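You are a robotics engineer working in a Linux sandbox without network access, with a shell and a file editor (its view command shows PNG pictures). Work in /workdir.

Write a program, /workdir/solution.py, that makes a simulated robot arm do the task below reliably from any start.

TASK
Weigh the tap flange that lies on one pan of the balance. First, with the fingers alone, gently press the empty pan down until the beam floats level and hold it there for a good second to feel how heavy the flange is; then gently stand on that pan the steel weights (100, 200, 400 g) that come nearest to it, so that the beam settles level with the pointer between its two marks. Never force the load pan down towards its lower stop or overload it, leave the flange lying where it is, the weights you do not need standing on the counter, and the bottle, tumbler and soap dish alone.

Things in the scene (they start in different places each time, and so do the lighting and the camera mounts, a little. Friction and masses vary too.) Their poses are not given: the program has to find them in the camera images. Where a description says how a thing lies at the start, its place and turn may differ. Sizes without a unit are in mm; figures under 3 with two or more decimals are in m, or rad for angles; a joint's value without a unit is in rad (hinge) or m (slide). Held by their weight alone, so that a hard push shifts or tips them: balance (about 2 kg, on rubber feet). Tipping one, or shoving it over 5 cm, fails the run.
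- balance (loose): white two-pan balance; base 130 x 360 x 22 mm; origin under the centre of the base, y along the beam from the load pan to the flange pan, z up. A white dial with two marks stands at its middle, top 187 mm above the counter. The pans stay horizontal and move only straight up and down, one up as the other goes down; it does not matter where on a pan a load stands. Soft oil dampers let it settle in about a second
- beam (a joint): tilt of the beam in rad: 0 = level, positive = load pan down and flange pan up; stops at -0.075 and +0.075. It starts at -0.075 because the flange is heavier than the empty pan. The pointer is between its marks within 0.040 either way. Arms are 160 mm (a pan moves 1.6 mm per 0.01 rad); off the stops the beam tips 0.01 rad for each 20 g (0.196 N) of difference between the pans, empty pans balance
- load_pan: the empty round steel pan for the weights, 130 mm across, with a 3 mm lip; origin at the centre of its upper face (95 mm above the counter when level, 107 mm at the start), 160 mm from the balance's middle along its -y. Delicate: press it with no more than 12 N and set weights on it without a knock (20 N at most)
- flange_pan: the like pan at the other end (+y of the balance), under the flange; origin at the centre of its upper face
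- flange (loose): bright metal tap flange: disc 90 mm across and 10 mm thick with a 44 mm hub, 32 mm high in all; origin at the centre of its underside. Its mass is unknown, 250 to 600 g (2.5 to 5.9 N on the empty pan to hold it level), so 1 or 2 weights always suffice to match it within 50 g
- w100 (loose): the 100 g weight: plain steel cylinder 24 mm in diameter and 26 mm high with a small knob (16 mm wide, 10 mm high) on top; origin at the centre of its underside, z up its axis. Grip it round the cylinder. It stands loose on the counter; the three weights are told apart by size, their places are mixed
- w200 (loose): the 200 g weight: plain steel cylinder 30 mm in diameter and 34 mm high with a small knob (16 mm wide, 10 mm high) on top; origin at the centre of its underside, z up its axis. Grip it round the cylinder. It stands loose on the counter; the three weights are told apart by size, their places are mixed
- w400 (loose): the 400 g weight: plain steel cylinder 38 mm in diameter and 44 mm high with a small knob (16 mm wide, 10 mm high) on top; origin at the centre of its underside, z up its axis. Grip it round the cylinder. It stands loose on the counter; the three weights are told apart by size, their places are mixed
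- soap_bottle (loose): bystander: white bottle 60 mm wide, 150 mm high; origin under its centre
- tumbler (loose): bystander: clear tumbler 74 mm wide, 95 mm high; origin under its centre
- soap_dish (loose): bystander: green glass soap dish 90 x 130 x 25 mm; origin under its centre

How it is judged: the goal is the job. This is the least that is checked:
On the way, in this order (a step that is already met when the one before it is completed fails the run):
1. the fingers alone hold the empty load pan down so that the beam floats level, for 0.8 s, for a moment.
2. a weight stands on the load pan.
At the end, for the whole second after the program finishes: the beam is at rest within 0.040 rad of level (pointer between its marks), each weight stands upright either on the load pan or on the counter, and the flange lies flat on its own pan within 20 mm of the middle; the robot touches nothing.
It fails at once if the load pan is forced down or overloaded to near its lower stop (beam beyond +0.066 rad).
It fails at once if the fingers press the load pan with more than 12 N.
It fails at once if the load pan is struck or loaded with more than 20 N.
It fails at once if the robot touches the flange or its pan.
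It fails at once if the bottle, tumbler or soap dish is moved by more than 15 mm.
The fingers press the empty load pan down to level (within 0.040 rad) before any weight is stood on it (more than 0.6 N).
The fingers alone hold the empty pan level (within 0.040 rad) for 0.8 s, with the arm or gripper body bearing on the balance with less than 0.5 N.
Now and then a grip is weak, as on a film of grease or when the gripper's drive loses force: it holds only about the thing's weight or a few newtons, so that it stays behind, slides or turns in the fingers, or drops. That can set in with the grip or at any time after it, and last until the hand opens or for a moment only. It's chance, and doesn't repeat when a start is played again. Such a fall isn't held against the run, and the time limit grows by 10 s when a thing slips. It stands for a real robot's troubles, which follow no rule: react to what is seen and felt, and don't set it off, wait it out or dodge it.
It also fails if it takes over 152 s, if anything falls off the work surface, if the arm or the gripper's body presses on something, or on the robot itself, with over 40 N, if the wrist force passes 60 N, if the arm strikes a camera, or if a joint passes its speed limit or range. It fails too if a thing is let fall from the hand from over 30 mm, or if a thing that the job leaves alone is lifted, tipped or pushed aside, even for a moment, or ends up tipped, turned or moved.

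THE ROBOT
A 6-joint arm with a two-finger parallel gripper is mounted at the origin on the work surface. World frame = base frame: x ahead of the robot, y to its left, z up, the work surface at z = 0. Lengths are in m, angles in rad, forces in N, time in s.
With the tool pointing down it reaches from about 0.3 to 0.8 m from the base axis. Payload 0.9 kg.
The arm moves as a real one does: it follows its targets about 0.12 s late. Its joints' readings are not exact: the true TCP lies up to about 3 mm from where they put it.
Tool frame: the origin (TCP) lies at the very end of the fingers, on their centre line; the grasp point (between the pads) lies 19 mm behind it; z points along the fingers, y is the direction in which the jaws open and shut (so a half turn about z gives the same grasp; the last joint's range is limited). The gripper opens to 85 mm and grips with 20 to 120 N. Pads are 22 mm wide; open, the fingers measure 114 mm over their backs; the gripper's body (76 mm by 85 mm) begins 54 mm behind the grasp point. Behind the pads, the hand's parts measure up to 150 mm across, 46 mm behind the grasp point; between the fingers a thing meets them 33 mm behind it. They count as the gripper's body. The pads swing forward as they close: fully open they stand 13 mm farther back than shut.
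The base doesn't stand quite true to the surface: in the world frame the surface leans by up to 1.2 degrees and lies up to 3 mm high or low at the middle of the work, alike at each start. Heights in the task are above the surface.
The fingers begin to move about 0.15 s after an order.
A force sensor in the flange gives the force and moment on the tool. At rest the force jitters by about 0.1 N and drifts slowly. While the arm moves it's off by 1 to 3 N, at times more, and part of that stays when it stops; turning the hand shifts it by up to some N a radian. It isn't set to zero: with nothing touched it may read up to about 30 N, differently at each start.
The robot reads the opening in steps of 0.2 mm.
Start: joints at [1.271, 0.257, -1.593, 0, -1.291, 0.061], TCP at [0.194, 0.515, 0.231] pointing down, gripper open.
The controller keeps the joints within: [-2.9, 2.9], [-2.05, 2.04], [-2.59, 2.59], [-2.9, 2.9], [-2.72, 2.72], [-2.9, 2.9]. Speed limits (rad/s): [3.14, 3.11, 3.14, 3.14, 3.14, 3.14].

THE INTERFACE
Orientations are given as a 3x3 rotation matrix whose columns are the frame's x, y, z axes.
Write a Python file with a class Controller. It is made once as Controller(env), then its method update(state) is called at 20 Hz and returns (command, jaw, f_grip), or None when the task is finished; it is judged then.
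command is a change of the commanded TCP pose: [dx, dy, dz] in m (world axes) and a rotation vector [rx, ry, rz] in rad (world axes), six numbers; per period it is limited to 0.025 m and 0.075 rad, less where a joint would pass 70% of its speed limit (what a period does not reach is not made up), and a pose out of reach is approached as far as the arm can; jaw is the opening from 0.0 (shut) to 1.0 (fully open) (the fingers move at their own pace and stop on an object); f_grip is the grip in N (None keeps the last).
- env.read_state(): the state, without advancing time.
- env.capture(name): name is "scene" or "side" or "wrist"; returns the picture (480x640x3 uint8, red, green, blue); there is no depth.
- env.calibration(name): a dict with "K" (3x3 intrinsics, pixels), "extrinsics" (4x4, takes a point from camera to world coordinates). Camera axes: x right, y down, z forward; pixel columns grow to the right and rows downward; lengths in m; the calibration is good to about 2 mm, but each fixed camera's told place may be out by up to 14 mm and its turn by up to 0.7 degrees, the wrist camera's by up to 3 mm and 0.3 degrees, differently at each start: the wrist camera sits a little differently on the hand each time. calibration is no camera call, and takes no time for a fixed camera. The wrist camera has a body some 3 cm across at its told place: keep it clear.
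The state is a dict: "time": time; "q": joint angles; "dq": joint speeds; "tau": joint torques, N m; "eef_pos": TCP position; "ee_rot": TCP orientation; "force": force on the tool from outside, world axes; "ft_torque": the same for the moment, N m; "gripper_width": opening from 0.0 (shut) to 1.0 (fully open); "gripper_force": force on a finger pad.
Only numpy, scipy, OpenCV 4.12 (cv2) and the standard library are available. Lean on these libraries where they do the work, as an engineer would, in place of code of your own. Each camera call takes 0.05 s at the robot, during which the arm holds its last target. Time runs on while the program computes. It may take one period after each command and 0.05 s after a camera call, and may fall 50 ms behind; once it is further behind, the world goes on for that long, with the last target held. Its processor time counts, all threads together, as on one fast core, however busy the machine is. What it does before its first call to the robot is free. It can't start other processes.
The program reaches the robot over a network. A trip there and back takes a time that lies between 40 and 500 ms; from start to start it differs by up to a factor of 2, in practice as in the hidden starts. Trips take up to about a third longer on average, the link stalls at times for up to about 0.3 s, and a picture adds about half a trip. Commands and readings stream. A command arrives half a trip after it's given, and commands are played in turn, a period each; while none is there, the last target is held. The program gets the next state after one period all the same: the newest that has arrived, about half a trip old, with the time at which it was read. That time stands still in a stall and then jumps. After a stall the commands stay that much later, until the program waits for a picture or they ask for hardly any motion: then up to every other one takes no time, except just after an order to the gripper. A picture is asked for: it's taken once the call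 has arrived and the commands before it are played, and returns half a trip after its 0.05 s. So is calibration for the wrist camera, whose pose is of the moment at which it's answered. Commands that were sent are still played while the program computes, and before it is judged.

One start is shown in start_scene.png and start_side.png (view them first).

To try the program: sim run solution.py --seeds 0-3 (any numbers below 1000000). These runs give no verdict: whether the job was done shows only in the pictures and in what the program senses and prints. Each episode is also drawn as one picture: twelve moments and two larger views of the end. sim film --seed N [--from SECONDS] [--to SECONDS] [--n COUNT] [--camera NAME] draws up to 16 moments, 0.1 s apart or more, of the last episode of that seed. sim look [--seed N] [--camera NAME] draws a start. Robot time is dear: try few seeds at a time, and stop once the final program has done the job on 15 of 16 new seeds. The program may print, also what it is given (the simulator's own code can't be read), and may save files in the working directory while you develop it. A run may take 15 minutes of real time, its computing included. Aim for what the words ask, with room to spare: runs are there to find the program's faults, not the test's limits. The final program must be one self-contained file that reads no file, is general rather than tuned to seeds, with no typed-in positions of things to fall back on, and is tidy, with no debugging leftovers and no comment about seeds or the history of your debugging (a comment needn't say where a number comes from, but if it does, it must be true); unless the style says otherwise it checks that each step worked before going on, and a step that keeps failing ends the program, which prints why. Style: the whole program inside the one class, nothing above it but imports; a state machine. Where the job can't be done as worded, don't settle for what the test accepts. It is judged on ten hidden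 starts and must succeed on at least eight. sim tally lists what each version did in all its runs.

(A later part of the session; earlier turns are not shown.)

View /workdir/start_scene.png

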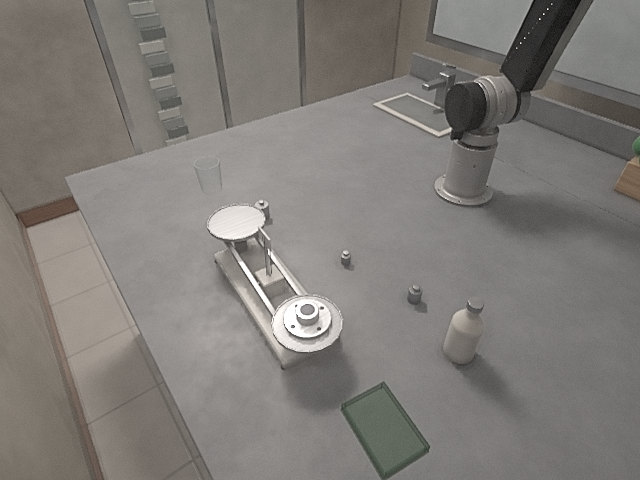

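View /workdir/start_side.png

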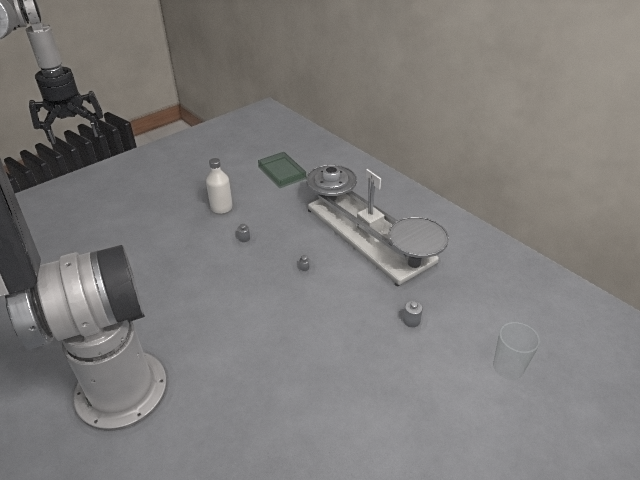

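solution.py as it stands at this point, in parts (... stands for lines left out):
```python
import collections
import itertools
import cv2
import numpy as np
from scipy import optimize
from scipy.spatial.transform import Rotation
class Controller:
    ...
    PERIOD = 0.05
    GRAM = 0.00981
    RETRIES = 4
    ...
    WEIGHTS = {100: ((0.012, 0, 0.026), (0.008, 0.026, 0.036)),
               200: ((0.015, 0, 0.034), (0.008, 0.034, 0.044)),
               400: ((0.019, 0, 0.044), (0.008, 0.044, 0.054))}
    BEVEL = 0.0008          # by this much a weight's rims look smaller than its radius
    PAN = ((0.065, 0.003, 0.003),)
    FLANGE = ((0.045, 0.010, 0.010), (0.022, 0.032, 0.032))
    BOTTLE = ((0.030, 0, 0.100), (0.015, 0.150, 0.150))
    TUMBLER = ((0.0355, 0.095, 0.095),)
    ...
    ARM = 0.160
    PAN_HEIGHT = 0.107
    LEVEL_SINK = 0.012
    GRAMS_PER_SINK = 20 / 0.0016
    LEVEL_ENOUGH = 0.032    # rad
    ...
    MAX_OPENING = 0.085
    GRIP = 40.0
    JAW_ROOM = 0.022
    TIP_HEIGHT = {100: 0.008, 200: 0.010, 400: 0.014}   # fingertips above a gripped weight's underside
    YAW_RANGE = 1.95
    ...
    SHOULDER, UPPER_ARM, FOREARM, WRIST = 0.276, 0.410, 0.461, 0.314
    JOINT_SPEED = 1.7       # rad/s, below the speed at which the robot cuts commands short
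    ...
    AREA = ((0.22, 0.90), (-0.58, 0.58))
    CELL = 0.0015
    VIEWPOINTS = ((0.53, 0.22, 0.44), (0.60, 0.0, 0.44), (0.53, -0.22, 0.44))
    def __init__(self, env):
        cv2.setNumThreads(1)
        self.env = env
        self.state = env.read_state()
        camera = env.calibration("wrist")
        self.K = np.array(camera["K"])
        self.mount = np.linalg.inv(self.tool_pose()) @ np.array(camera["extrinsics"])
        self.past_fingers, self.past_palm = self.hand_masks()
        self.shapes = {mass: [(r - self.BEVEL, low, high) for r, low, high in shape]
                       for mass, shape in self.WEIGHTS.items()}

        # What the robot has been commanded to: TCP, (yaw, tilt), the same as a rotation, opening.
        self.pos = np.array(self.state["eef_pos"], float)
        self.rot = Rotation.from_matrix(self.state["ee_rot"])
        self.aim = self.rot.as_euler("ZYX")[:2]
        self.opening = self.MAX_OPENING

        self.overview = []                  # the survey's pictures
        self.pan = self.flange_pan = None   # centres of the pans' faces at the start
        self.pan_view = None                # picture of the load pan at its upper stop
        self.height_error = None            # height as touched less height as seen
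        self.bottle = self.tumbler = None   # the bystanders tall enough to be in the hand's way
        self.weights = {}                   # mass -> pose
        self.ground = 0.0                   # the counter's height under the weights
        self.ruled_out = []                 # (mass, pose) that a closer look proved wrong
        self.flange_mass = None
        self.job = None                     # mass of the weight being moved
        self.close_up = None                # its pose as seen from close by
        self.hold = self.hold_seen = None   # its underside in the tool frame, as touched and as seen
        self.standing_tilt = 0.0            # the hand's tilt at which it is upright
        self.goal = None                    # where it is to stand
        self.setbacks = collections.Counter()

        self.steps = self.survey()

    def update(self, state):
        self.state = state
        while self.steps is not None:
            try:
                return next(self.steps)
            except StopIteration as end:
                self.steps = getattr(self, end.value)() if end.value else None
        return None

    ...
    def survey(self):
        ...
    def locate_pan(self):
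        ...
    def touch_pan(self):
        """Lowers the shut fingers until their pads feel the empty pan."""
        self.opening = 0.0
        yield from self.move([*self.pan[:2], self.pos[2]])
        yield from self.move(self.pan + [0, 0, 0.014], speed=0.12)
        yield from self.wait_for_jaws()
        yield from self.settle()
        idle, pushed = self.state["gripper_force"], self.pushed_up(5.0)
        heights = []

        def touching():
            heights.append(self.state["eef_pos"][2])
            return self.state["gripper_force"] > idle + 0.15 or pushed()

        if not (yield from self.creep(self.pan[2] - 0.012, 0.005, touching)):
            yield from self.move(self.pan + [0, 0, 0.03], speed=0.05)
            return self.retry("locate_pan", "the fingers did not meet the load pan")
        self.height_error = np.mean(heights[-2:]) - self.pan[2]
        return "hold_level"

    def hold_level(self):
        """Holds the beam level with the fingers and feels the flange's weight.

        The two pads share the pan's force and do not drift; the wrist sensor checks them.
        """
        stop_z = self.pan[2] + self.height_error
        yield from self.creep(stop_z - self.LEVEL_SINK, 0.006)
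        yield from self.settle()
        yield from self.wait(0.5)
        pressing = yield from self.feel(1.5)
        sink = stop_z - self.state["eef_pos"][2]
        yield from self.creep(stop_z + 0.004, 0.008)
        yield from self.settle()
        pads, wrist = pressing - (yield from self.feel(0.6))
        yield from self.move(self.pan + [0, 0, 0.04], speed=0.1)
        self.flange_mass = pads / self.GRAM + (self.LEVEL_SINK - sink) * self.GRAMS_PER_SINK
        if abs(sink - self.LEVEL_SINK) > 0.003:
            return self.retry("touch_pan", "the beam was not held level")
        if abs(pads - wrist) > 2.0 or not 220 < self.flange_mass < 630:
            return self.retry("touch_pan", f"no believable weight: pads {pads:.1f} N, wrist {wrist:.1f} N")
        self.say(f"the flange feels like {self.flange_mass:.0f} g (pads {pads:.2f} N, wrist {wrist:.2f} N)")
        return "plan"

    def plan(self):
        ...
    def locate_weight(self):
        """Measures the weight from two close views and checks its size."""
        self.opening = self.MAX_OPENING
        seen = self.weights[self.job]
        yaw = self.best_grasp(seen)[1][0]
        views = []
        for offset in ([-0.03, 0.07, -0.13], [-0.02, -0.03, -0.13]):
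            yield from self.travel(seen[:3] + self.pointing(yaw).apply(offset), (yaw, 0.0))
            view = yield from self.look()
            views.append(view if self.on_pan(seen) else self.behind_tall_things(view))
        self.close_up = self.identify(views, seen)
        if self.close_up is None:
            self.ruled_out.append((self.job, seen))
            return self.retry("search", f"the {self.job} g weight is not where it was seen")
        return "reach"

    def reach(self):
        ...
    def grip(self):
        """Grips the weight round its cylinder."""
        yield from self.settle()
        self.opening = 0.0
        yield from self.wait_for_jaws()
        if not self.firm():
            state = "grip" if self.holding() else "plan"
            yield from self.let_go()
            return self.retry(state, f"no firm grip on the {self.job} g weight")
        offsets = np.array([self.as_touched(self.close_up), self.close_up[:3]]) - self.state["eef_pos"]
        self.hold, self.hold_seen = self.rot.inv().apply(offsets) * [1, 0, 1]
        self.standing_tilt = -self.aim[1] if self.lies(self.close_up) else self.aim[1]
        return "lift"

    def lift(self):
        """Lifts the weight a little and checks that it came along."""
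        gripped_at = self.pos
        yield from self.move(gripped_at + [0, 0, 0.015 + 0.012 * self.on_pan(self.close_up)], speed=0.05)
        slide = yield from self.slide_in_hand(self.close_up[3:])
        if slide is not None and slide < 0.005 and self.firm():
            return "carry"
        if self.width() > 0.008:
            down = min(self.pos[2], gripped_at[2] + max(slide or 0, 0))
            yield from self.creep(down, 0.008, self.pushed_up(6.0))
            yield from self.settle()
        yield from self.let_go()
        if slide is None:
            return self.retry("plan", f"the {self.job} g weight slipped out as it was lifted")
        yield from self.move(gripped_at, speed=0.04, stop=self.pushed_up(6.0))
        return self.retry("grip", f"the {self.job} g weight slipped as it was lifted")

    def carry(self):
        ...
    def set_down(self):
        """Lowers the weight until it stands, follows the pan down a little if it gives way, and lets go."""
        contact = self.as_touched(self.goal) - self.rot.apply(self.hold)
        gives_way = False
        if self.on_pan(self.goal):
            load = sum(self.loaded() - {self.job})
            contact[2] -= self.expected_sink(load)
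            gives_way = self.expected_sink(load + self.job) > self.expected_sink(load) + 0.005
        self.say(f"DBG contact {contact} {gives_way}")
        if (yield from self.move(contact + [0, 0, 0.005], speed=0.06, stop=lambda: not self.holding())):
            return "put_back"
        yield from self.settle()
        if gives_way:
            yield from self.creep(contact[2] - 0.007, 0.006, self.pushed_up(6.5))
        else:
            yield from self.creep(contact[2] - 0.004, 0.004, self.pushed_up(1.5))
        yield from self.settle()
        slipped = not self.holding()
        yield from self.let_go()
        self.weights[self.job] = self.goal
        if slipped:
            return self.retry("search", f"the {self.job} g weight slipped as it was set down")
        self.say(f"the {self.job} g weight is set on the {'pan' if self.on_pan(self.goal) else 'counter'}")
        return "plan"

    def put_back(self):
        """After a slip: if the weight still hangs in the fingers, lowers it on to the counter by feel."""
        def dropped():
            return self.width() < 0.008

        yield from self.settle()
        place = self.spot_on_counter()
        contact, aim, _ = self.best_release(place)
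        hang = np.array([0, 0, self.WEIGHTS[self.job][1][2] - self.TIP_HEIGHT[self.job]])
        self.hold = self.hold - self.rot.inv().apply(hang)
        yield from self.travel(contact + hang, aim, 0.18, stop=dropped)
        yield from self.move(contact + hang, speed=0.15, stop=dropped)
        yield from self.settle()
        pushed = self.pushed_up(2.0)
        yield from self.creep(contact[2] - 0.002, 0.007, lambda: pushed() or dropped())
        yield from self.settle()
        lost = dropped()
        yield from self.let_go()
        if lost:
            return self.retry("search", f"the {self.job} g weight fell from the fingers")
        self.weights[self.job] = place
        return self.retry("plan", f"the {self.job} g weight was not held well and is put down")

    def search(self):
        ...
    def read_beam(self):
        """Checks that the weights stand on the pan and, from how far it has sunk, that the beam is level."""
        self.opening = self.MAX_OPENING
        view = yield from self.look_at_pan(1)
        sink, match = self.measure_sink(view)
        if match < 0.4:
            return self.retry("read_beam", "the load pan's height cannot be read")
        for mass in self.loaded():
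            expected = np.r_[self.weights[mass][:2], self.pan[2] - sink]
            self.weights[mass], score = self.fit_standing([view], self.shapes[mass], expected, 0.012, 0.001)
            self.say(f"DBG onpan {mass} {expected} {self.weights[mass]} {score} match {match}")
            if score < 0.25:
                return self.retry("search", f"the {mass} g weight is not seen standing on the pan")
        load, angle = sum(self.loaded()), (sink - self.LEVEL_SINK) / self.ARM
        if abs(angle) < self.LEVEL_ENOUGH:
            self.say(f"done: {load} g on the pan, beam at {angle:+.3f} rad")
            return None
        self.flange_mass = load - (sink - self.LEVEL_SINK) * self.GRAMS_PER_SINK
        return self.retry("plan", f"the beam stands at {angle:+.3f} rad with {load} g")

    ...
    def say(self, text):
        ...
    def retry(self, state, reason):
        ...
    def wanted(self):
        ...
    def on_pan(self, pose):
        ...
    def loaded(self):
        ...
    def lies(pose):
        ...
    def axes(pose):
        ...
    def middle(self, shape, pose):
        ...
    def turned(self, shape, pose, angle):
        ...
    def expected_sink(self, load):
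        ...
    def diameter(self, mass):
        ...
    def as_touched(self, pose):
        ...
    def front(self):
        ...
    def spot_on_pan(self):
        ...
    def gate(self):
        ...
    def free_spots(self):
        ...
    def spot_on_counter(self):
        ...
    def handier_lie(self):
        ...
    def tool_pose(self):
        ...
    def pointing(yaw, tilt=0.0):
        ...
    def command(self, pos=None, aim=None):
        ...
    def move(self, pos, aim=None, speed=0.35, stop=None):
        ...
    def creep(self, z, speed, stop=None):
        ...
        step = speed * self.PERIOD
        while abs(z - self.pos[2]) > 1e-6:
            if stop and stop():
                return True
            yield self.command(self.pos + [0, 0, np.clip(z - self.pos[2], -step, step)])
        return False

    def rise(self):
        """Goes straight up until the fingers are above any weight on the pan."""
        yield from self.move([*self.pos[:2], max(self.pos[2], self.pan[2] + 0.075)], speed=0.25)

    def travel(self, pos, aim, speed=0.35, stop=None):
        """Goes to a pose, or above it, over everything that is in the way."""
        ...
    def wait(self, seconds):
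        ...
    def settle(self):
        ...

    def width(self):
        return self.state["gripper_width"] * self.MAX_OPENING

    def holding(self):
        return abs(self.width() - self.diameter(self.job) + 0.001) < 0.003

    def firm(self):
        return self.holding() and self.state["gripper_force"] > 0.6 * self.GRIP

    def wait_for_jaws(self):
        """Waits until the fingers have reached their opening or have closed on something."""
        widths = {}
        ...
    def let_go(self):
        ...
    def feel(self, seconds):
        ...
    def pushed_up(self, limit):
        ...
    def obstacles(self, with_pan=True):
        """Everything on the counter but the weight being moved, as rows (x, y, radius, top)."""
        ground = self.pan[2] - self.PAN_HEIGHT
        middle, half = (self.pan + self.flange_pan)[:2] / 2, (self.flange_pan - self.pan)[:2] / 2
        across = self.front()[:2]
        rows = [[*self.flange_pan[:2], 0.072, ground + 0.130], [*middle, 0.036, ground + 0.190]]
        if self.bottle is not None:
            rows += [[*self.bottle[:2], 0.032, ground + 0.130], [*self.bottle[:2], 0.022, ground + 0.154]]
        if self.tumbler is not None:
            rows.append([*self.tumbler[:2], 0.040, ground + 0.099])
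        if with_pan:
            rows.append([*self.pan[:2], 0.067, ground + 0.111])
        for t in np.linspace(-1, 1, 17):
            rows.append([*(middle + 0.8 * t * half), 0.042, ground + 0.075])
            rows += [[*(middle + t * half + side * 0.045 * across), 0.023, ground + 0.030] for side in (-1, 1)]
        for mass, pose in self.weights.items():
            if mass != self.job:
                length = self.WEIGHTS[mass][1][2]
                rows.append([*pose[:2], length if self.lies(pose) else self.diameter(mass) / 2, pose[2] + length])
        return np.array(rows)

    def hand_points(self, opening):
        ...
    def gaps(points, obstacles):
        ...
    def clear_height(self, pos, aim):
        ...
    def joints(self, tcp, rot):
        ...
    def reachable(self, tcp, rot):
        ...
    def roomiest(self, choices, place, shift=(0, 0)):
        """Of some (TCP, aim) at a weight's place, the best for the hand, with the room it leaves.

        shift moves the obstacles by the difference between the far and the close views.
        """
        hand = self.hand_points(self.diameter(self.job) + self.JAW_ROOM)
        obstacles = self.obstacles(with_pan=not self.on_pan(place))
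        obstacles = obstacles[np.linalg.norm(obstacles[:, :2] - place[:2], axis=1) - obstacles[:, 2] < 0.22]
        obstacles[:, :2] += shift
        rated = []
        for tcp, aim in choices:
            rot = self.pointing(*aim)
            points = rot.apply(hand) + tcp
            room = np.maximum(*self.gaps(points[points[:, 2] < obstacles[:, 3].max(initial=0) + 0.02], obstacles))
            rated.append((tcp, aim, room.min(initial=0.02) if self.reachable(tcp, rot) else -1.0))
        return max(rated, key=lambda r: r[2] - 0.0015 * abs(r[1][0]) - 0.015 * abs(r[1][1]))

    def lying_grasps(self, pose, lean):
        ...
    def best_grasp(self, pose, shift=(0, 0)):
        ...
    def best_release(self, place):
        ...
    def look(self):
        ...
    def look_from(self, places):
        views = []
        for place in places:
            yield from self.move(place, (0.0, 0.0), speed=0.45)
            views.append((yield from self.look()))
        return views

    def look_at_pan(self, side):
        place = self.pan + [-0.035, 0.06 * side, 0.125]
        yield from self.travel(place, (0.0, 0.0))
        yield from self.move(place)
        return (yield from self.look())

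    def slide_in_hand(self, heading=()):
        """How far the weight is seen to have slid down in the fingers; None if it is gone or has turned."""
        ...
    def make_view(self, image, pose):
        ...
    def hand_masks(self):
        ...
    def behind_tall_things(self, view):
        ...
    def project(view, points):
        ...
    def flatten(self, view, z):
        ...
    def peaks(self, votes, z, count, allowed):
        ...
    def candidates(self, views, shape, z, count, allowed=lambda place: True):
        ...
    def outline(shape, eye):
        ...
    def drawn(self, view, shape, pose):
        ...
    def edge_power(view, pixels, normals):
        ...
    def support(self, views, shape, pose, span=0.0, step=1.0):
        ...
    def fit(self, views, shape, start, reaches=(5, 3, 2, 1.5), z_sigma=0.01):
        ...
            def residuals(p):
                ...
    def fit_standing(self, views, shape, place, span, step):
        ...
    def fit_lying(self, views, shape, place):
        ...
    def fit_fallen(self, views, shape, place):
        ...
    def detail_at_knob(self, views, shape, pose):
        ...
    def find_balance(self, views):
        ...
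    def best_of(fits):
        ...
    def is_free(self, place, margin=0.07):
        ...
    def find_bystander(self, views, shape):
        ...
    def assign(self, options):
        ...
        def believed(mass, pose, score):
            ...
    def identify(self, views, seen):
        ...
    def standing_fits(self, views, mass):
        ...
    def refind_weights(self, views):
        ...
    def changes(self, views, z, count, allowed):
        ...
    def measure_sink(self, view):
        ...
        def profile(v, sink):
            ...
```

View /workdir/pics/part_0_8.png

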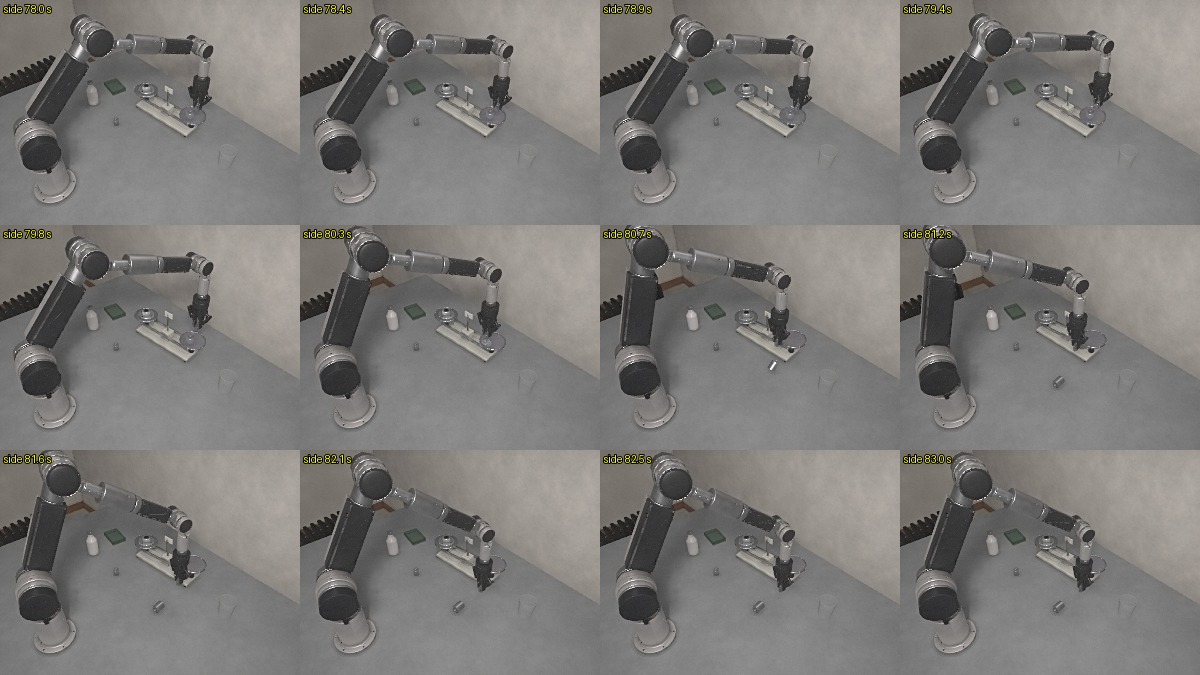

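```bash
cd /workdir; cat > ed6.py <<'E'
import re
s=open('solution.py').read()
def R(a,b,n=1):
    global s
    assert s.count(a)==n,(s.count(a),a); s=s.replace(a,b)
def B(a,b,new):
    global s
    i=s.index(a); j=s.index(b,i); s=s[:i]+new+s[j:]
R('self.height_error = None            #','self.height_error = 0.0             #')
R('''        self.standing_tilt = 0.0  ''','''        self.faded = False                  # whether the grip has been weak since the fingers closed
        self.standing_tilt = 0.0  ''')
R('''        self.state = state
        while''','''        self.state = state
        self.faded = self.hold is not None and not self.firm()
        while''')
R('return self.holding() and self.state["gripper_force"] > 0.6 * self.GRIP','return self.holding() and self.state["gripper_force"] > 0.6 * self.GRIP and not self.faded')
R('''        if self.width() > 0.008:
            down = min(self.pos[2], gripped_at[2] + max(slide or 0, 0))
            yield from self.creep(down, 0.008, self.pushed_up(6.0))
            yield from self.settle()
''','''        yield from self.lower(gripped_at[2], slide)
''')
B('        def dropped():','        yield from self.let_go()\n        if lost','''        yield from self.settle()
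        place = self.spot_on_counter()
        contact, aim, _ = self.best_release(place)
        hang = np.array([0, 0, self.WEIGHTS[self.job][1][2] - self.TIP_HEIGHT[self.job]])
        self.hold = self.hold - self.rot.inv().apply(hang)
        yield from self.travel(contact + hang, aim, 0.18, stop=self.empty)
        yield from self.move(contact + hang, speed=0.15, stop=self.empty)
        yield from self.lower(contact[2], (yield from self.slide_in_hand()))
        lost = self.empty()
''')
R('"""After a slip: if the weight still hangs in the fingers, lowers it on to the counter by feel."""','"""After a slip: if the weight still hangs in the fingers, however low, puts it down on the counter."""')
R('''        else:
            yield from self.creep(contact[2] - 0.004, 0.004, self.pushed_up(1.5))
''','''        elif self.on_pan(self.goal):
            yield from self.creep(contact[2] - 0.004, 0.004, self.pushed_up(1.5))
        else:
            yield from self.lower(contact[2] - 0.002, 0.0)
''')
R('''    def rise(self):''','''    def lower(self, z, slide):
        """Lowers the weight on to something hard, which it would meet at TCP height z had it not slid."""
        if slide is not None:
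            z += max(slide, 0)
            yield from self.move([*self.pos[:2], min(self.pos[2], z + 0.007)], speed=0.04, stop=self.empty)
        yield from self.settle()
        pushed = self.pushed_up(1.5)
        yield from self.creep(min(self.pos[2], z + 0.001), 0.0025, lambda: pushed() or self.empty())

    def rise(self):''')
R('''    def firm(self):''','''    def empty(self):
        return self.width() < 0.008

    def firm(self):''')
R('''        ground = self.pan[2] - self.PAN_HEIGHT
''','''        ground = self.as_touched(self.pan)[2] - self.PAN_HEIGHT
''')
R('''                rows.append([*pose[:2], length if self.lies(pose) else self.diameter(mass) / 2, pose[2] + length])
''','''                top = ground + self.PAN_HEIGHT * self.on_pan(pose) + length
                rows.append([*pose[:2], length if self.lies(pose) else self.diameter(mass) / 2, top])
''')
R('''        """Everything on the counter but the weight being moved, as rows (x, y, radius, top)."""''','''        """Everything but the weight being moved, as rows (x, y, radius, top), with each pan at its highest."""''')
R('''        return max(rated, key=lambda r: r[2] - 0.0015 * abs(r[1][0]) - 0.015 * abs(r[1][1]))
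''','''
        def merit(choice):
            _, (yaw, tilt), room = choice
            return room - 0.0015 * abs(yaw) - 0.0007 * abs(yaw - self.aim[0]) - 0.015 * abs(tilt)

        return max(rated, key=merit)
''')
R('''        self.opening = self.MAX_OPENING
        view = yield from self.look_at_pan(1)''','''        view = yield from self.look_at_pan(1)''')
R('''    def look_at_pan(self, side):
''','''    def look_at_pan(self, side):
        self.opening = self.MAX_OPENING
''')
open('dbg_version.py','w').write(s)
s=re.sub(r'\n *self\.say\(f"DBG.*','',s)
open('solution.py','w').write(s)
E
python3 ed6.py; cat solution.py; awk 'length>120' solution.py
```

```text
import collections
import itertools

import cv2
import numpy as np
from scipy import optimize
from scipy.spatial.transform import Rotation


class Controller:
    """Weighs the flange by feel, then balances it with the steel weights.

    A state machine: each state is a generator method that yields one robot
    command per period and returns the name of the next state (None to end).

        survey > locate_pan > touch_pan > hold_level > plan > read_beam
        plan > locate_weight > reach > grip > lift > carry > set_down > plan
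        after a slip: grip again, or put_back > plan, or search > plan

    Lengths are in m, masses in g, forces in N. The pose of a round thing is the
    centre of its underside, followed by the heading of its axis if it lies on its side.
    """

    PERIOD = 0.05
    GRAM = 0.00981
    RETRIES = 4

    # Round things, as stacks of coaxial cylinders (radius, bottom, top).
    WEIGHTS = {100: ((0.012, 0, 0.026), (0.008, 0.026, 0.036)),
               200: ((0.015, 0, 0.034), (0.008, 0.034, 0.044)),
               400: ((0.019, 0, 0.044), (0.008, 0.044, 0.054))}
    BEVEL = 0.0008          # by this much a weight's rims look smaller than its radius
    PAN = ((0.065, 0.003, 0.003),)
    FLANGE = ((0.045, 0.010, 0.010), (0.022, 0.032, 0.032))
    BOTTLE = ((0.030, 0, 0.100), (0.015, 0.150, 0.150))
    TUMBLER = ((0.0355, 0.095, 0.095),)

    # The balance. "Sink" is how far the load pan is below its upper stop.
    ARM = 0.160
    PAN_HEIGHT = 0.107
    LEVEL_SINK = 0.012
    GRAMS_PER_SINK = 20 / 0.0016
    LEVEL_ENOUGH = 0.032    # rad

    # The hand.
    MAX_OPENING = 0.085
    GRIP = 40.0
    JAW_ROOM = 0.022
    TIP_HEIGHT = {100: 0.008, 200: 0.010, 400: 0.014}   # fingertips above a gripped weight's underside
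    YAW_RANGE = 1.95

    # The arm: shoulder height, upper arm, forearm, wrist to TCP.
    SHOULDER, UPPER_ARM, FOREARM, WRIST = 0.276, 0.410, 0.461, 0.314
    JOINT_SPEED = 1.7       # rad/s, below the speed at which the robot cuts commands short

    # Vision: the area searched, its grid, and the TCP positions from which it is seen.
    AREA = ((0.22, 0.90), (-0.58, 0.58))
    CELL = 0.0015
    VIEWPOINTS = ((0.53, 0.22, 0.44), (0.60, 0.0, 0.44), (0.53, -0.22, 0.44))

    def __init__(self, env):
        cv2.setNumThreads(1)
        self.env = env
        self.state = env.read_state()
        camera = env.calibration("wrist")
        self.K = np.array(camera["K"])
        self.mount = np.linalg.inv(self.tool_pose()) @ np.array(camera["extrinsics"])
        self.past_fingers, self.past_palm = self.hand_masks()
        self.shapes = {mass: [(r - self.BEVEL, low, high) for r, low, high in shape]
                       for mass, shape in self.WEIGHTS.items()}

        # What the robot has been commanded to: TCP, (yaw, tilt), the same as a rotation, opening.
        self.pos = np.array(self.state["eef_pos"], float)
        self.rot = Rotation.from_matrix(self.state["ee_rot"])
        self.aim = self.rot.as_euler("ZYX")[:2]
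        self.opening = self.MAX_OPENING

        self.overview = []                  # the survey's pictures
        self.pan = self.flange_pan = None   # centres of the pans' faces at the start
        self.pan_view = None                # picture of the load pan at its upper stop
        self.height_error = 0.0             # height as touched less height as seen
        self.bottle = self.tumbler = None   # the bystanders tall enough to be in the hand's way
        self.weights = {}                   # mass -> pose
        self.ground = 0.0                   # the counter's height under the weights
        self.ruled_out = []                 # (mass, pose) that a closer look proved wrong
        self.flange_mass = None
        self.job = None                     # mass of the weight being moved
        self.close_up = None                # its pose as seen from close by
        self.hold = self.hold_seen = None   # its underside in the tool frame, as touched and as seen
        self.faded = False                  # whether the grip has been weak since the fingers closed
        self.standing_tilt = 0.0            # the hand's tilt at which it is upright
        self.goal = None                    # where it is to stand
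        self.setbacks = collections.Counter()

        self.steps = self.survey()

    def update(self, state):
        self.state = state
        self.faded = self.hold is not None and not self.firm()
        while self.steps is not None:
            try:
                return next(self.steps)
            except StopIteration as end:
                self.steps = getattr(self, end.value)() if end.value else None
        return None

    # ------------------------------------------------------------------ states

    def survey(self):
        """Finds the balance, the bystanders and the weights from above."""
        shift = np.array([-0.03, 0.02, 0.0]) * self.setbacks["survey", None]
        self.overview = yield from self.look_from([place + shift for place in self.VIEWPOINTS])
        if not self.find_balance(self.overview):
            return self.retry("survey", "the balance was not found")
        self.bottle = self.tumbler = None
        self.bottle = self.find_bystander(self.overview, self.BOTTLE)
        self.tumbler = self.find_bystander(self.overview, self.TUMBLER)
        views = [self.behind_tall_things(view) for view in self.overview]
        self.weights = self.assign({mass: self.standing_fits(views, mass) for mass in self.WEIGHTS})
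        if not self.weights:
            return self.retry("survey", "the three weights were not found")
        self.ground = np.median([pose[2] for pose in self.weights.values()])
        return "locate_pan"

    def locate_pan(self):
        """Measures the load pan from close by."""
        views = [(yield from self.look_at_pan(-1)), (yield from self.look_at_pan(1))]
        pan, score = self.fit(views, self.PAN, self.pan, (10, 6, 4, 3))
        if score < 0.3 or np.linalg.norm(pan - self.pan) > 0.015:
            return self.retry("survey", "the load pan is not where it was seen")
        self.pan, self.pan_view = pan, views[-1]
        return "touch_pan"

    def touch_pan(self):
        """Lowers the shut fingers until their pads feel the empty pan."""
        self.opening = 0.0
        yield from self.move([*self.pan[:2], self.pos[2]])
        yield from self.move(self.pan + [0, 0, 0.014], speed=0.12)
        yield from self.wait_for_jaws()
        yield from self.settle()
        idle, pushed = self.state["gripper_force"], self.pushed_up(5.0)
        heights = []

        def touching():
            heights.append(self.state["eef_pos"][2])
            return self.state["gripper_force"] > idle + 0.15 or pushed()

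        if not (yield from self.creep(self.pan[2] - 0.012, 0.005, touching)):
            yield from self.move(self.pan + [0, 0, 0.03], speed=0.05)
            return self.retry("locate_pan", "the fingers did not meet the load pan")
        self.height_error = np.mean(heights[-2:]) - self.pan[2]
        return "hold_level"

    def hold_level(self):
        """Holds the beam level with the fingers and feels the flange's weight.

        The two pads share the pan's force and do not drift; the wrist sensor checks them.
        """
        stop_z = self.pan[2] + self.height_error
        yield from self.creep(stop_z - self.LEVEL_SINK, 0.006)
        yield from self.settle()
        yield from self.wait(0.5)
        pressing = yield from self.feel(1.5)
        sink = stop_z - self.state["eef_pos"][2]
        yield from self.creep(stop_z + 0.004, 0.008)
        yield from self.settle()
        pads, wrist = pressing - (yield from self.feel(0.6))
        yield from self.move(self.pan + [0, 0, 0.04], speed=0.1)
        self.flange_mass = pads / self.GRAM + (self.LEVEL_SINK - sink) * self.GRAMS_PER_SINK
        if abs(sink - self.LEVEL_SINK) > 0.003:
            return self.retry("touch_pan", "the beam was not held level")
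        if abs(pads - wrist) > 2.0 or not 220 < self.flange_mass < 630:
            return self.retry("touch_pan", f"no believable weight: pads {pads:.1f} N, wrist {wrist:.1f} N")
        self.say(f"the flange feels like {self.flange_mass:.0f} g (pads {pads:.2f} N, wrist {wrist:.2f} N)")
        return "plan"

    def plan(self):
        """Picks the next weight: a toppled one, a spare one on the pan, or the lightest still wanted."""
        loaded, wanted = self.loaded(), self.wanted()
        toppled = [mass for mass, pose in self.weights.items() if self.lies(pose)]
        jobs = toppled + sorted(loaded - wanted) + sorted(wanted - loaded)
        yield from self.rise()
        self.job = jobs[0] if jobs else None
        return "locate_weight" if jobs else "read_beam"

    def locate_weight(self):
        """Measures the weight from two close views and checks its size."""
        self.opening = self.MAX_OPENING
        seen = self.weights[self.job]
        yaw = self.best_grasp(seen)[1][0]
        views = []
        for offset in ([-0.03, 0.07, -0.13], [-0.02, -0.03, -0.13]):
            yield from self.travel(seen[:3] + self.pointing(yaw).apply(offset), (yaw, 0.0))
            view = yield from self.look()
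            views.append(view if self.on_pan(seen) else self.behind_tall_things(view))
        self.close_up = self.identify(views, seen)
        if self.close_up is None:
            self.ruled_out.append((self.job, seen))
            return self.retry("search", f"the {self.job} g weight is not where it was seen")
        return "reach"

    def reach(self):
        """Brings the open fingers down round the weight."""
        near, far = (self.middle(self.shapes[self.job], pose) for pose in (self.close_up, self.weights[self.job]))
        tcp, aim, room = self.best_grasp(self.close_up, (near - far)[:2])
        if room < 0.003:
            return self.retry("search", f"there is no room for the hand at the {self.job} g weight")
        self.opening = self.diameter(self.job) + self.JAW_ROOM
        yield from self.travel([*tcp[:2], self.pos[2]], aim)
        yield from self.move(tcp + [0, 0, 0.05], speed=0.2)
        yield from self.wait_for_jaws()
        if (yield from self.move(tcp, speed=0.06, stop=self.pushed_up(6.0))):
            return self.retry("search", f"the hand met something on its way to the {self.job} g weight")
        return "grip"

    def grip(self):
        """Grips the weight round its cylinder."""
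        yield from self.settle()
        self.opening = 0.0
        yield from self.wait_for_jaws()
        if not self.firm():
            state = "grip" if self.holding() else "plan"
            yield from self.let_go()
            return self.retry(state, f"no firm grip on the {self.job} g weight")
        offsets = np.array([self.as_touched(self.close_up), self.close_up[:3]]) - self.state["eef_pos"]
        self.hold, self.hold_seen = self.rot.inv().apply(offsets) * [1, 0, 1]
        self.standing_tilt = -self.aim[1] if self.lies(self.close_up) else self.aim[1]
        return "lift"

    def lift(self):
        """Lifts the weight a little and checks that it came along."""
        gripped_at = self.pos
        yield from self.move(gripped_at + [0, 0, 0.015 + 0.012 * self.on_pan(self.close_up)], speed=0.05)
        slide = yield from self.slide_in_hand(self.close_up[3:])
        if slide is not None and slide < 0.005 and self.firm():
            return "carry"
        yield from self.lower(gripped_at[2], slide)
        yield from self.let_go()
        if slide is None:
            return self.retry("plan", f"the {self.job} g weight slipped out as it was lifted")
        yield from self.move(gripped_at, speed=0.04, stop=self.pushed_up(6.0))
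        return self.retry("grip", f"the {self.job} g weight slipped as it was lifted")

    def carry(self):
        """Carries the weight low to above its new place and checks how it sits in the fingers.

        It comes to the pan and leaves it from the front, so as not to pass over the balance.
        """
        if self.lies(self.close_up) and abs(self.standing_tilt) < 0.1:
            self.goal, above, aim = self.handier_lie()
            room = 0.0
        else:
            self.goal = self.spot_on_pan() if self.job in self.wanted() else self.spot_on_counter()
            above, aim, room = self.best_release(self.goal)
        if room < 0:
            return "put_back"
        if self.on_pan(self.close_up) != self.on_pan(self.goal):
            yield from self.travel(self.gate(), aim, 0.22, stop=lambda: not self.firm())
            if not self.firm():
                return "put_back"
        yield from self.travel(above + [0, 0, 0.015], aim, 0.18, stop=lambda: not self.holding())
        slide = yield from self.slide_in_hand(self.goal[3:])
        if slide is None or slide > 0.012:
            return "put_back"
        if slide > 0.003:
            self.hold = self.hold + self.rot.inv().apply([0, 0, -slide])
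        return "set_down"

    def set_down(self):
        """Lowers the weight until it stands, follows the pan down a little if it gives way, and lets go."""
        contact = self.as_touched(self.goal) - self.rot.apply(self.hold)
        gives_way = False
        if self.on_pan(self.goal):
            load = sum(self.loaded() - {self.job})
            contact[2] -= self.expected_sink(load)
            gives_way = self.expected_sink(load + self.job) > self.expected_sink(load) + 0.005
        if (yield from self.move(contact + [0, 0, 0.005], speed=0.06, stop=lambda: not self.holding())):
            return "put_back"
        yield from self.settle()
        if gives_way:
            yield from self.creep(contact[2] - 0.007, 0.006, self.pushed_up(6.5))
        elif self.on_pan(self.goal):
            yield from self.creep(contact[2] - 0.004, 0.004, self.pushed_up(1.5))
        else:
            yield from self.lower(contact[2] - 0.002, 0.0)
        yield from self.settle()
        slipped = not self.holding()
        yield from self.let_go()
        self.weights[self.job] = self.goal
        if slipped:
            return self.retry("search", f"the {self.job} g weight slipped as it was set down")
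        self.say(f"the {self.job} g weight is set on the {'pan' if self.on_pan(self.goal) else 'counter'}")
        return "plan"

    def put_back(self):
        """After a slip: if the weight still hangs in the fingers, however low, puts it down on the counter."""
        yield from self.settle()
        place = self.spot_on_counter()
        contact, aim, _ = self.best_release(place)
        hang = np.array([0, 0, self.WEIGHTS[self.job][1][2] - self.TIP_HEIGHT[self.job]])
        self.hold = self.hold - self.rot.inv().apply(hang)
        yield from self.travel(contact + hang, aim, 0.18, stop=self.empty)
        yield from self.move(contact + hang, speed=0.15, stop=self.empty)
        yield from self.lower(contact[2], (yield from self.slide_in_hand()))
        lost = self.empty()
        yield from self.let_go()
< truncated lines 307-772 >
...t height z."""
        total = seen = 0
        for radius, _, top in shape:
            r = int(radius / self.CELL)
            v, u = np.mgrid[-r - 3:r + 4, -r - 3:r + 4]
            band = np.exp(-0.5 * (np.hypot(u, v) - radius / self.CELL) ** 2)
            kernel = (band / band.sum() * np.exp(2j * np.arctan2(v, u))).astype(np.complex64)
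            for view in views:
                flat, inside = self.flatten(view, z + top)
                gu, gv = cv2.Sobel(flat, -1, 1, 0) / 8, cv2.Sobel(flat, -1, 0, 1) / 8
                scale = inside / (gu * gu + gv * gv + 1.5)
                vote = (cv2.filter2D((gu * gu - gv * gv) * scale, -1, kernel.real.copy())
                        + cv2.filter2D(2 * gu * gv * scale, -1, kernel.imag.copy()))
                total = total + cv2.dilate(vote, np.ones((5, 5), np.uint8))
                seen = seen + cv2.blur(inside, (2 * r, 2 * r))
        votes = cv2.GaussianBlur(total / np.maximum(seen + 0.3 * len(shape), 1), (0, 0), 1.5)
        return self.peaks(votes, z, count, allowed)

    @staticmethod
    def outline(shape, eye):
        """The edge points of a shape that are seen from eye (in the shape's frame), and their tangents."""
        points, tangents = [], []
        away = np.hypot(*eye[:2])
        for i, (r, bottom, top) in enumerate(shape):
            a = np.linspace(0, 2 * np.pi, int(np.clip(r * 2500, 24, 100)), endpoint=False)
            out, round_ = np.c_[np.cos(a), np.sin(a), 0 * a], np.c_[-np.sin(a), np.cos(a), 0 * a]
            facing = out @ eye > r
            rim = facing | (eye[2] > top)
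            p, t = [r * out[rim] + [0, 0, top]], [round_[rim]]
            if top > bottom and away > 1.5 * r:
                if i == 0:
                    rim = facing | (eye[2] < bottom)
                    p.append(r * out[rim] + [0, 0, bottom])
                    t.append(round_[rim])
                z = np.linspace(bottom, top, int(away / np.linalg.norm(eye) * (top - bottom) / 0.0025) + 2)[1:-1]
                for side in (-1, 1):
                    b = np.arctan2(eye[1], eye[0]) + side * np.arccos(r / away)
                    p.append(np.c_[r * np.cos(b) + 0 * z, r * np.sin(b) + 0 * z, z])
                    t.append(np.tile([0.0, 0.0, 1.0], (len(z), 1)))
            p, t = np.vstack(p), np.vstack(t)
            for r_other, low, high in shape[:i] + shape[i + 1:]:
                ray = p[:, None] + np.linspace(0.001, 0.04, 14)[:, None] * eye / np.linalg.norm(eye)
                hidden = ((ray[..., :2] ** 2).sum(axis=2) < r_other ** 2) & (ray[..., 2] > low) & (ray[..., 2] < high)
                p, t = p[~hidden.any(axis=1)], t[~hidden.any(axis=1)]
            points.append(p)
            tangents.append(t)
        return np.vstack(points), np.vstack(tangents)

    def drawn(self, view, shape, pose):
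        """A shape's outline in a picture: its points in the shape's frame, their pixels and their normals."""
        axes = self.axes(pose)
        points, tangents = self.outline(shape, (view["eye"] - pose[:3]) @ axes)
        pixels = self.project(view, points @ axes.T + pose[:3])
        along = self.project(view, (points + 1e-4 * tangents) @ axes.T + pose[:3]) - pixels
        normals = along[:, ::-1] * [1, -1] / np.linalg.norm(along, axis=1)[:, None]
        cols, rows = np.clip(pixels, 0, [639, 479]).astype(int).T
        inside = view["mask"][rows, cols] > 0
        return points[inside], pixels[inside], normals[inside]

    @staticmethod
    def edge_power(view, pixels, normals):
        """At pixels (point, trial, 2): the squared gradient, and its excess along the points' normals."""
        gu, gv = np.moveaxis(cv2.remap(view["grad"], pixels.astype(np.float32), None, cv2.INTER_LINEAR), 2, 0)
        power = gu * gu + gv * gv
        return power, 2 * (gu * normals[:, :1] + gv * normals[:, 1:]) ** 2 - power

    def support(self, views, shape, pose, span=0.0, step=1.0):
        """The best supported of the pose's horizontal shifts by up to span, and the share of outline confirmed.

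        The views' poses disagree a little, so each may be off by a pixel.
        """
        offsets = np.arange(-span, span + step / 2, step)
        shifts = np.array([[x, y, 0] for x, y in itertools.product(offsets, offsets)])
        total, count = np.zeros(len(shifts)), 0
        for view in views:
            _, pixels, normals = self.drawn(view, shape, pose)
            if len(pixels) < 8:
                continue
            moved = self.project(view, pose[:3] + shifts) - self.project(view, pose[:3])
            slack = [(0, 0)] if span else list(itertools.product((-1, 0, 1), repeat=2))
            power, aligned = self.edge_power(view, pixels[:, None] + moved + slack, normals)
            scores = (aligned / (power + 4)).sum(axis=0).astype(np.float32)
            if span:
                grid = scores.reshape(len(offsets), -1)
                total += (grid + cv2.dilate(grid, np.ones((3, 3), np.uint8))).ravel() / 2
            else:
                total += scores.max()
            count += len(pixels)
        return np.r_[pose[:3] + shifts[total.argmax()], pose[3:]], total.max() / max(count, 30)

    def fit(self, views, shape, start, reaches=(5, 3, 2, 1.5), z_sigma=0.01):
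        """Fits a shape's pose to the edges within ever fewer pixels of its outline.

        Returns the pose and a score: its support, lessened if it has strayed from the expected height.
        """
        pose = np.array(start, float)
        for reach in reaches:
            steps = np.linspace(-reach, reach, int(8 * reach) + 1)
            matches = []
            for view in views:
                points, pixels, normals = self.drawn(view, shape, pose)
                if len(points) >= 8:
                    lines = pixels[:, None] + steps[:, None] * normals[:, None]
                    strength = np.sqrt(np.maximum(self.edge_power(view, lines, normals)[1], 0))
                    best = np.arange(len(points)), np.argmax(strength * np.exp(-(steps / reach) ** 2), axis=1)
                    trust = strength[best] / (strength[best] + 2)
                    matches.append((view, points, lines[best], trust[:, None] * normals))
            if not matches:
                return pose, 0.0

            def residuals(p):
                gaps = [((self.project(view, points @ self.axes(p).T + p[:3]) - edges) * normals).sum(axis=1)
                        for view, points, edges, normals in matches]
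                return np.concatenate([*gaps, [(p[2] - start[2]) / z_sigma]])

            pose = optimize.least_squares(residuals, pose, loss="soft_l1", f_scale=reach / 4,
                                          x_scale="jac", max_nfev=5).x
        return pose, float(self.support(views, shape, pose)[1] * np.exp(-((pose[2] - start[2]) / 0.02) ** 2))

    def fit_standing(self, views, shape, place, span, step):
        """Fits a weight that stands within span of a place."""
        return self.fit(views, shape, self.support(views, shape, place, span, step)[0], (4, 3, 2), 0.003)

    def fit_lying(self, views, shape, place):
        """Fits a weight that lies near a place, at any heading, and finds which end has the knob."""
        radius, _, length = shape[0]
        along_x = np.r_[place + [-length / 2, 0, radius], 0.0]
        trials = [self.support(views, shape, self.turned(shape, along_x, a), 0.018, 0.0012)
                  for a in np.linspace(0, np.pi, 24, endpoint=False)]
        fits = []
        for start, _ in sorted(trials, key=lambda trial: -trial[1])[:4]:
            pose = self.fit(views, shape, start, (4, 3), 0.002)[0]
            pose = max(pose, self.turned(shape, pose, np.pi), key=lambda p: self.detail_at_knob(views, shape, p))
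            fits.append(self.fit(views, shape, np.r_[pose[:2], start[2], pose[3]], (3, 2), 0.002))
        return self.best_of(fits)

    def fit_fallen(self, views, shape, place):
        """The fits of a weight that may stand or lie near a place."""
        return [self.fit_standing(views, shape, place, 0.02, 0.0012), self.fit_lying(views, shape, place)]

    def detail_at_knob(self, views, shape, pose):
        """The mean gradient where the knob would be: the shiny knob is far busier than the counter."""
        _, low, high = shape[1]
        grid = itertools.product(np.linspace(-0.006, 0.006, 9), np.linspace(low + 0.004, high, 7))
        points = np.array([[0, y, z] for y, z in grid]) @ self.axes(pose).T + pose[:3]
        return np.mean([np.sqrt(self.edge_power(v, self.project(v, points)[:, None], np.ones((1, 2)))[0]) for v in views])

    def find_balance(self, views):
        """Finds the flange, its pan, and the empty pan two arms' lengths from it."""
        places = self.candidates(views, self.FLANGE, self.PAN_HEIGHT - 2 * self.LEVEL_SINK, 2)
        flange, score = self.best_of(self.fit(views, self.FLANGE, p) for p in places)
        if score < 0.4:
            return False
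        self.flange_pan = self.fit(views, self.PAN, flange, (8, 5, 3, 2))[0]
        places = self.candidates(views, self.PAN, self.PAN_HEIGHT, 2,
                                 lambda p: abs(np.linalg.norm(p - self.flange_pan) - 2 * self.ARM) < 0.02)
        self.pan, score = self.best_of(self.fit(views, self.PAN, p) for p in places)
        return score > 0.4

    @staticmethod
    def best_of(fits):
        return max(fits, key=lambda fit: fit[1], default=(None, 0.0))

    def is_free(self, place, margin=0.07):
        """Whether a place is off the bystanders, and farther than margin from the balance's centre line."""
        along, offset = (self.flange_pan - self.pan)[:2], (place - self.pan)[:2]
        off_line = np.linalg.norm(offset - np.clip(offset @ along / (along @ along), 0, 1) * along)
        bystanders = [p for p in (self.bottle, self.tumbler) if p is not None]
        return off_line > margin and all(np.linalg.norm((p - place)[:2]) > 0.04 for p in bystanders)

    def find_bystander(self, views, shape):
        places = self.candidates(views, shape, 0.0, 4, lambda p: self.is_free(p, 0.09))
        place, score = self.best_of(self.fit(views, shape, p, z_sigma=0.002) for p in places)
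        return place if score > 0.18 else None

    def assign(self, options):
        """Picks one fit for each weight, at three different places; empty if a weight is not seen."""
        def believed(mass, pose, score):
            return score > 0.22 and not any(m == mass and len(p) == len(pose) and np.linalg.norm((p - pose)[:3]) < 0.008
                                           for m, p in self.ruled_out)

        options = [[(self.middle(self.shapes[mass], pose), pose, score) for pose, score in fits
                    if believed(mass, pose, score)] for mass, fits in options.items()]
        trios = [trio for trio in itertools.product(*options)
                 if all(np.linalg.norm(a[0] - b[0]) > 0.025 for a, b in itertools.combinations(trio, 2))]
        best = max(trios, key=lambda trio: sum(score for _, _, score in trio), default=())
        return {mass: pose for mass, (_, pose, _) in zip(self.WEIGHTS, best)}

    def identify(self, views, seen):
        """The pose of the job's weight in close views, or None if it is not there or another size fits better."""
        shape = self.shapes[self.job]
        place = self.middle(shape, seen)
        place[2] = seen[2] - shape[0][0] * self.lies(seen)
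        fits = [self.fit_standing(views, shape, place, 0.012, 0.001)]
        if self.lies(seen) or fits[0][1] < 0.45:
            fits += self.fit_fallen(views, shape, place)
        pose, score = self.best_of(fits)
        others = [] if self.lies(pose) else [self.fit_standing(views, other, pose, 0.006, 0.001)
                                             for mass, other in self.shapes.items() if mass != self.job]
        return pose if score > max(0.33, 0.9 * self.best_of(others)[1]) else None

    def standing_fits(self, views, mass):
        """Fits of a weight standing on the counter, at its most likely places."""
        places = self.candidates(views, self.shapes[mass], self.ground, 5, self.is_free)
        return [self.fit_standing(views, self.shapes[mass], place, 0.006, 0.0015) for place in places]

    def refind_weights(self, views):
        """Finds the weights standing or lying, on the counter or on the pan."""
        pan = self.pan - [0, 0, self.measure_sink(views[-1])[0]]
        counter = [self.behind_tall_things(view) for view in views]
        places = [(counter, place) for place in self.changes(counter, self.ground, 3, self.is_free)]
        places += [(views, place) for place in self.changes(views, pan[2], 2, lambda p: np.linalg.norm(p - pan) < 0.055)]
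        options = {}
        for mass, shape in self.shapes.items():
            known = self.weights[mass]
            if self.on_pan(known) and not self.lies(known):
                options[mass] = [self.fit_standing(views, shape, np.r_[known[:2], pan[2]], 0.012, 0.0015)]
            else:
                options[mass] = self.standing_fits(counter, mass)
            if mass == self.job or self.best_of(options[mass])[1] < 0.45:
                options[mass] += [fit for seen_in, place in places for fit in self.fit_fallen(seen_in, shape, place)]
        return self.assign(options)

    def changes(self, views, z, count, allowed):
        """Places at height z where the pictures show edges that the survey's did not."""
        total = seen = 0
        for new, old in zip(views, self.overview):
            edges = []
            for view in (new, old):
                flat, inside = self.flatten(view, z + 0.02)
                edges.append(np.minimum(np.hypot(cv2.Sobel(flat, -1, 1, 0), cv2.Sobel(flat, -1, 0, 1)) / 8, 5))
            total = total + inside * np.maximum(edges[0] - cv2.dilate(edges[1], np.ones((3, 3), np.uint8)), 0)
            seen = seen + inside
        return self.peaks(cv2.GaussianBlur(total / (seen + 0.5), (0, 0), 7), z, count, allowed)

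    def measure_sink(self, view):
        """How far the load pan's rim has sunk since the reference picture, and how well it matches there."""
        a, r = np.meshgrid(np.linspace(0, 2 * np.pi, 180, endpoint=False), np.linspace(0.061, 0.068, 15))
        rim = self.pan + np.dstack([r * np.cos(a), r * np.sin(a), 0.003 + 0 * a])

        def profile(v, sink):
            pixels = self.project(v, rim - [0, 0, sink]).astype(np.float32)
            slope = np.diff(cv2.remap(v["grey"], pixels, None, cv2.INTER_LINEAR), axis=0)
            return slope / np.sqrt((slope ** 2).sum(axis=0) + 10)

        reference = profile(self.pan_view, 0)
        return self.best_of((sink, (reference * profile(view, sink)).sum(axis=0).mean())
                            for sink in np.arange(-0.002, 0.026, 0.0002))
        return np.mean([np.sqrt(self.edge_power(v, self.project(v, points)[:, None], np.ones((1, 2)))[0]) for v in views])
        places += [(views, place) for place in self.changes(views, pan[2], 2, lambda p: np.linalg.norm(p - pan) < 0.055)]
```

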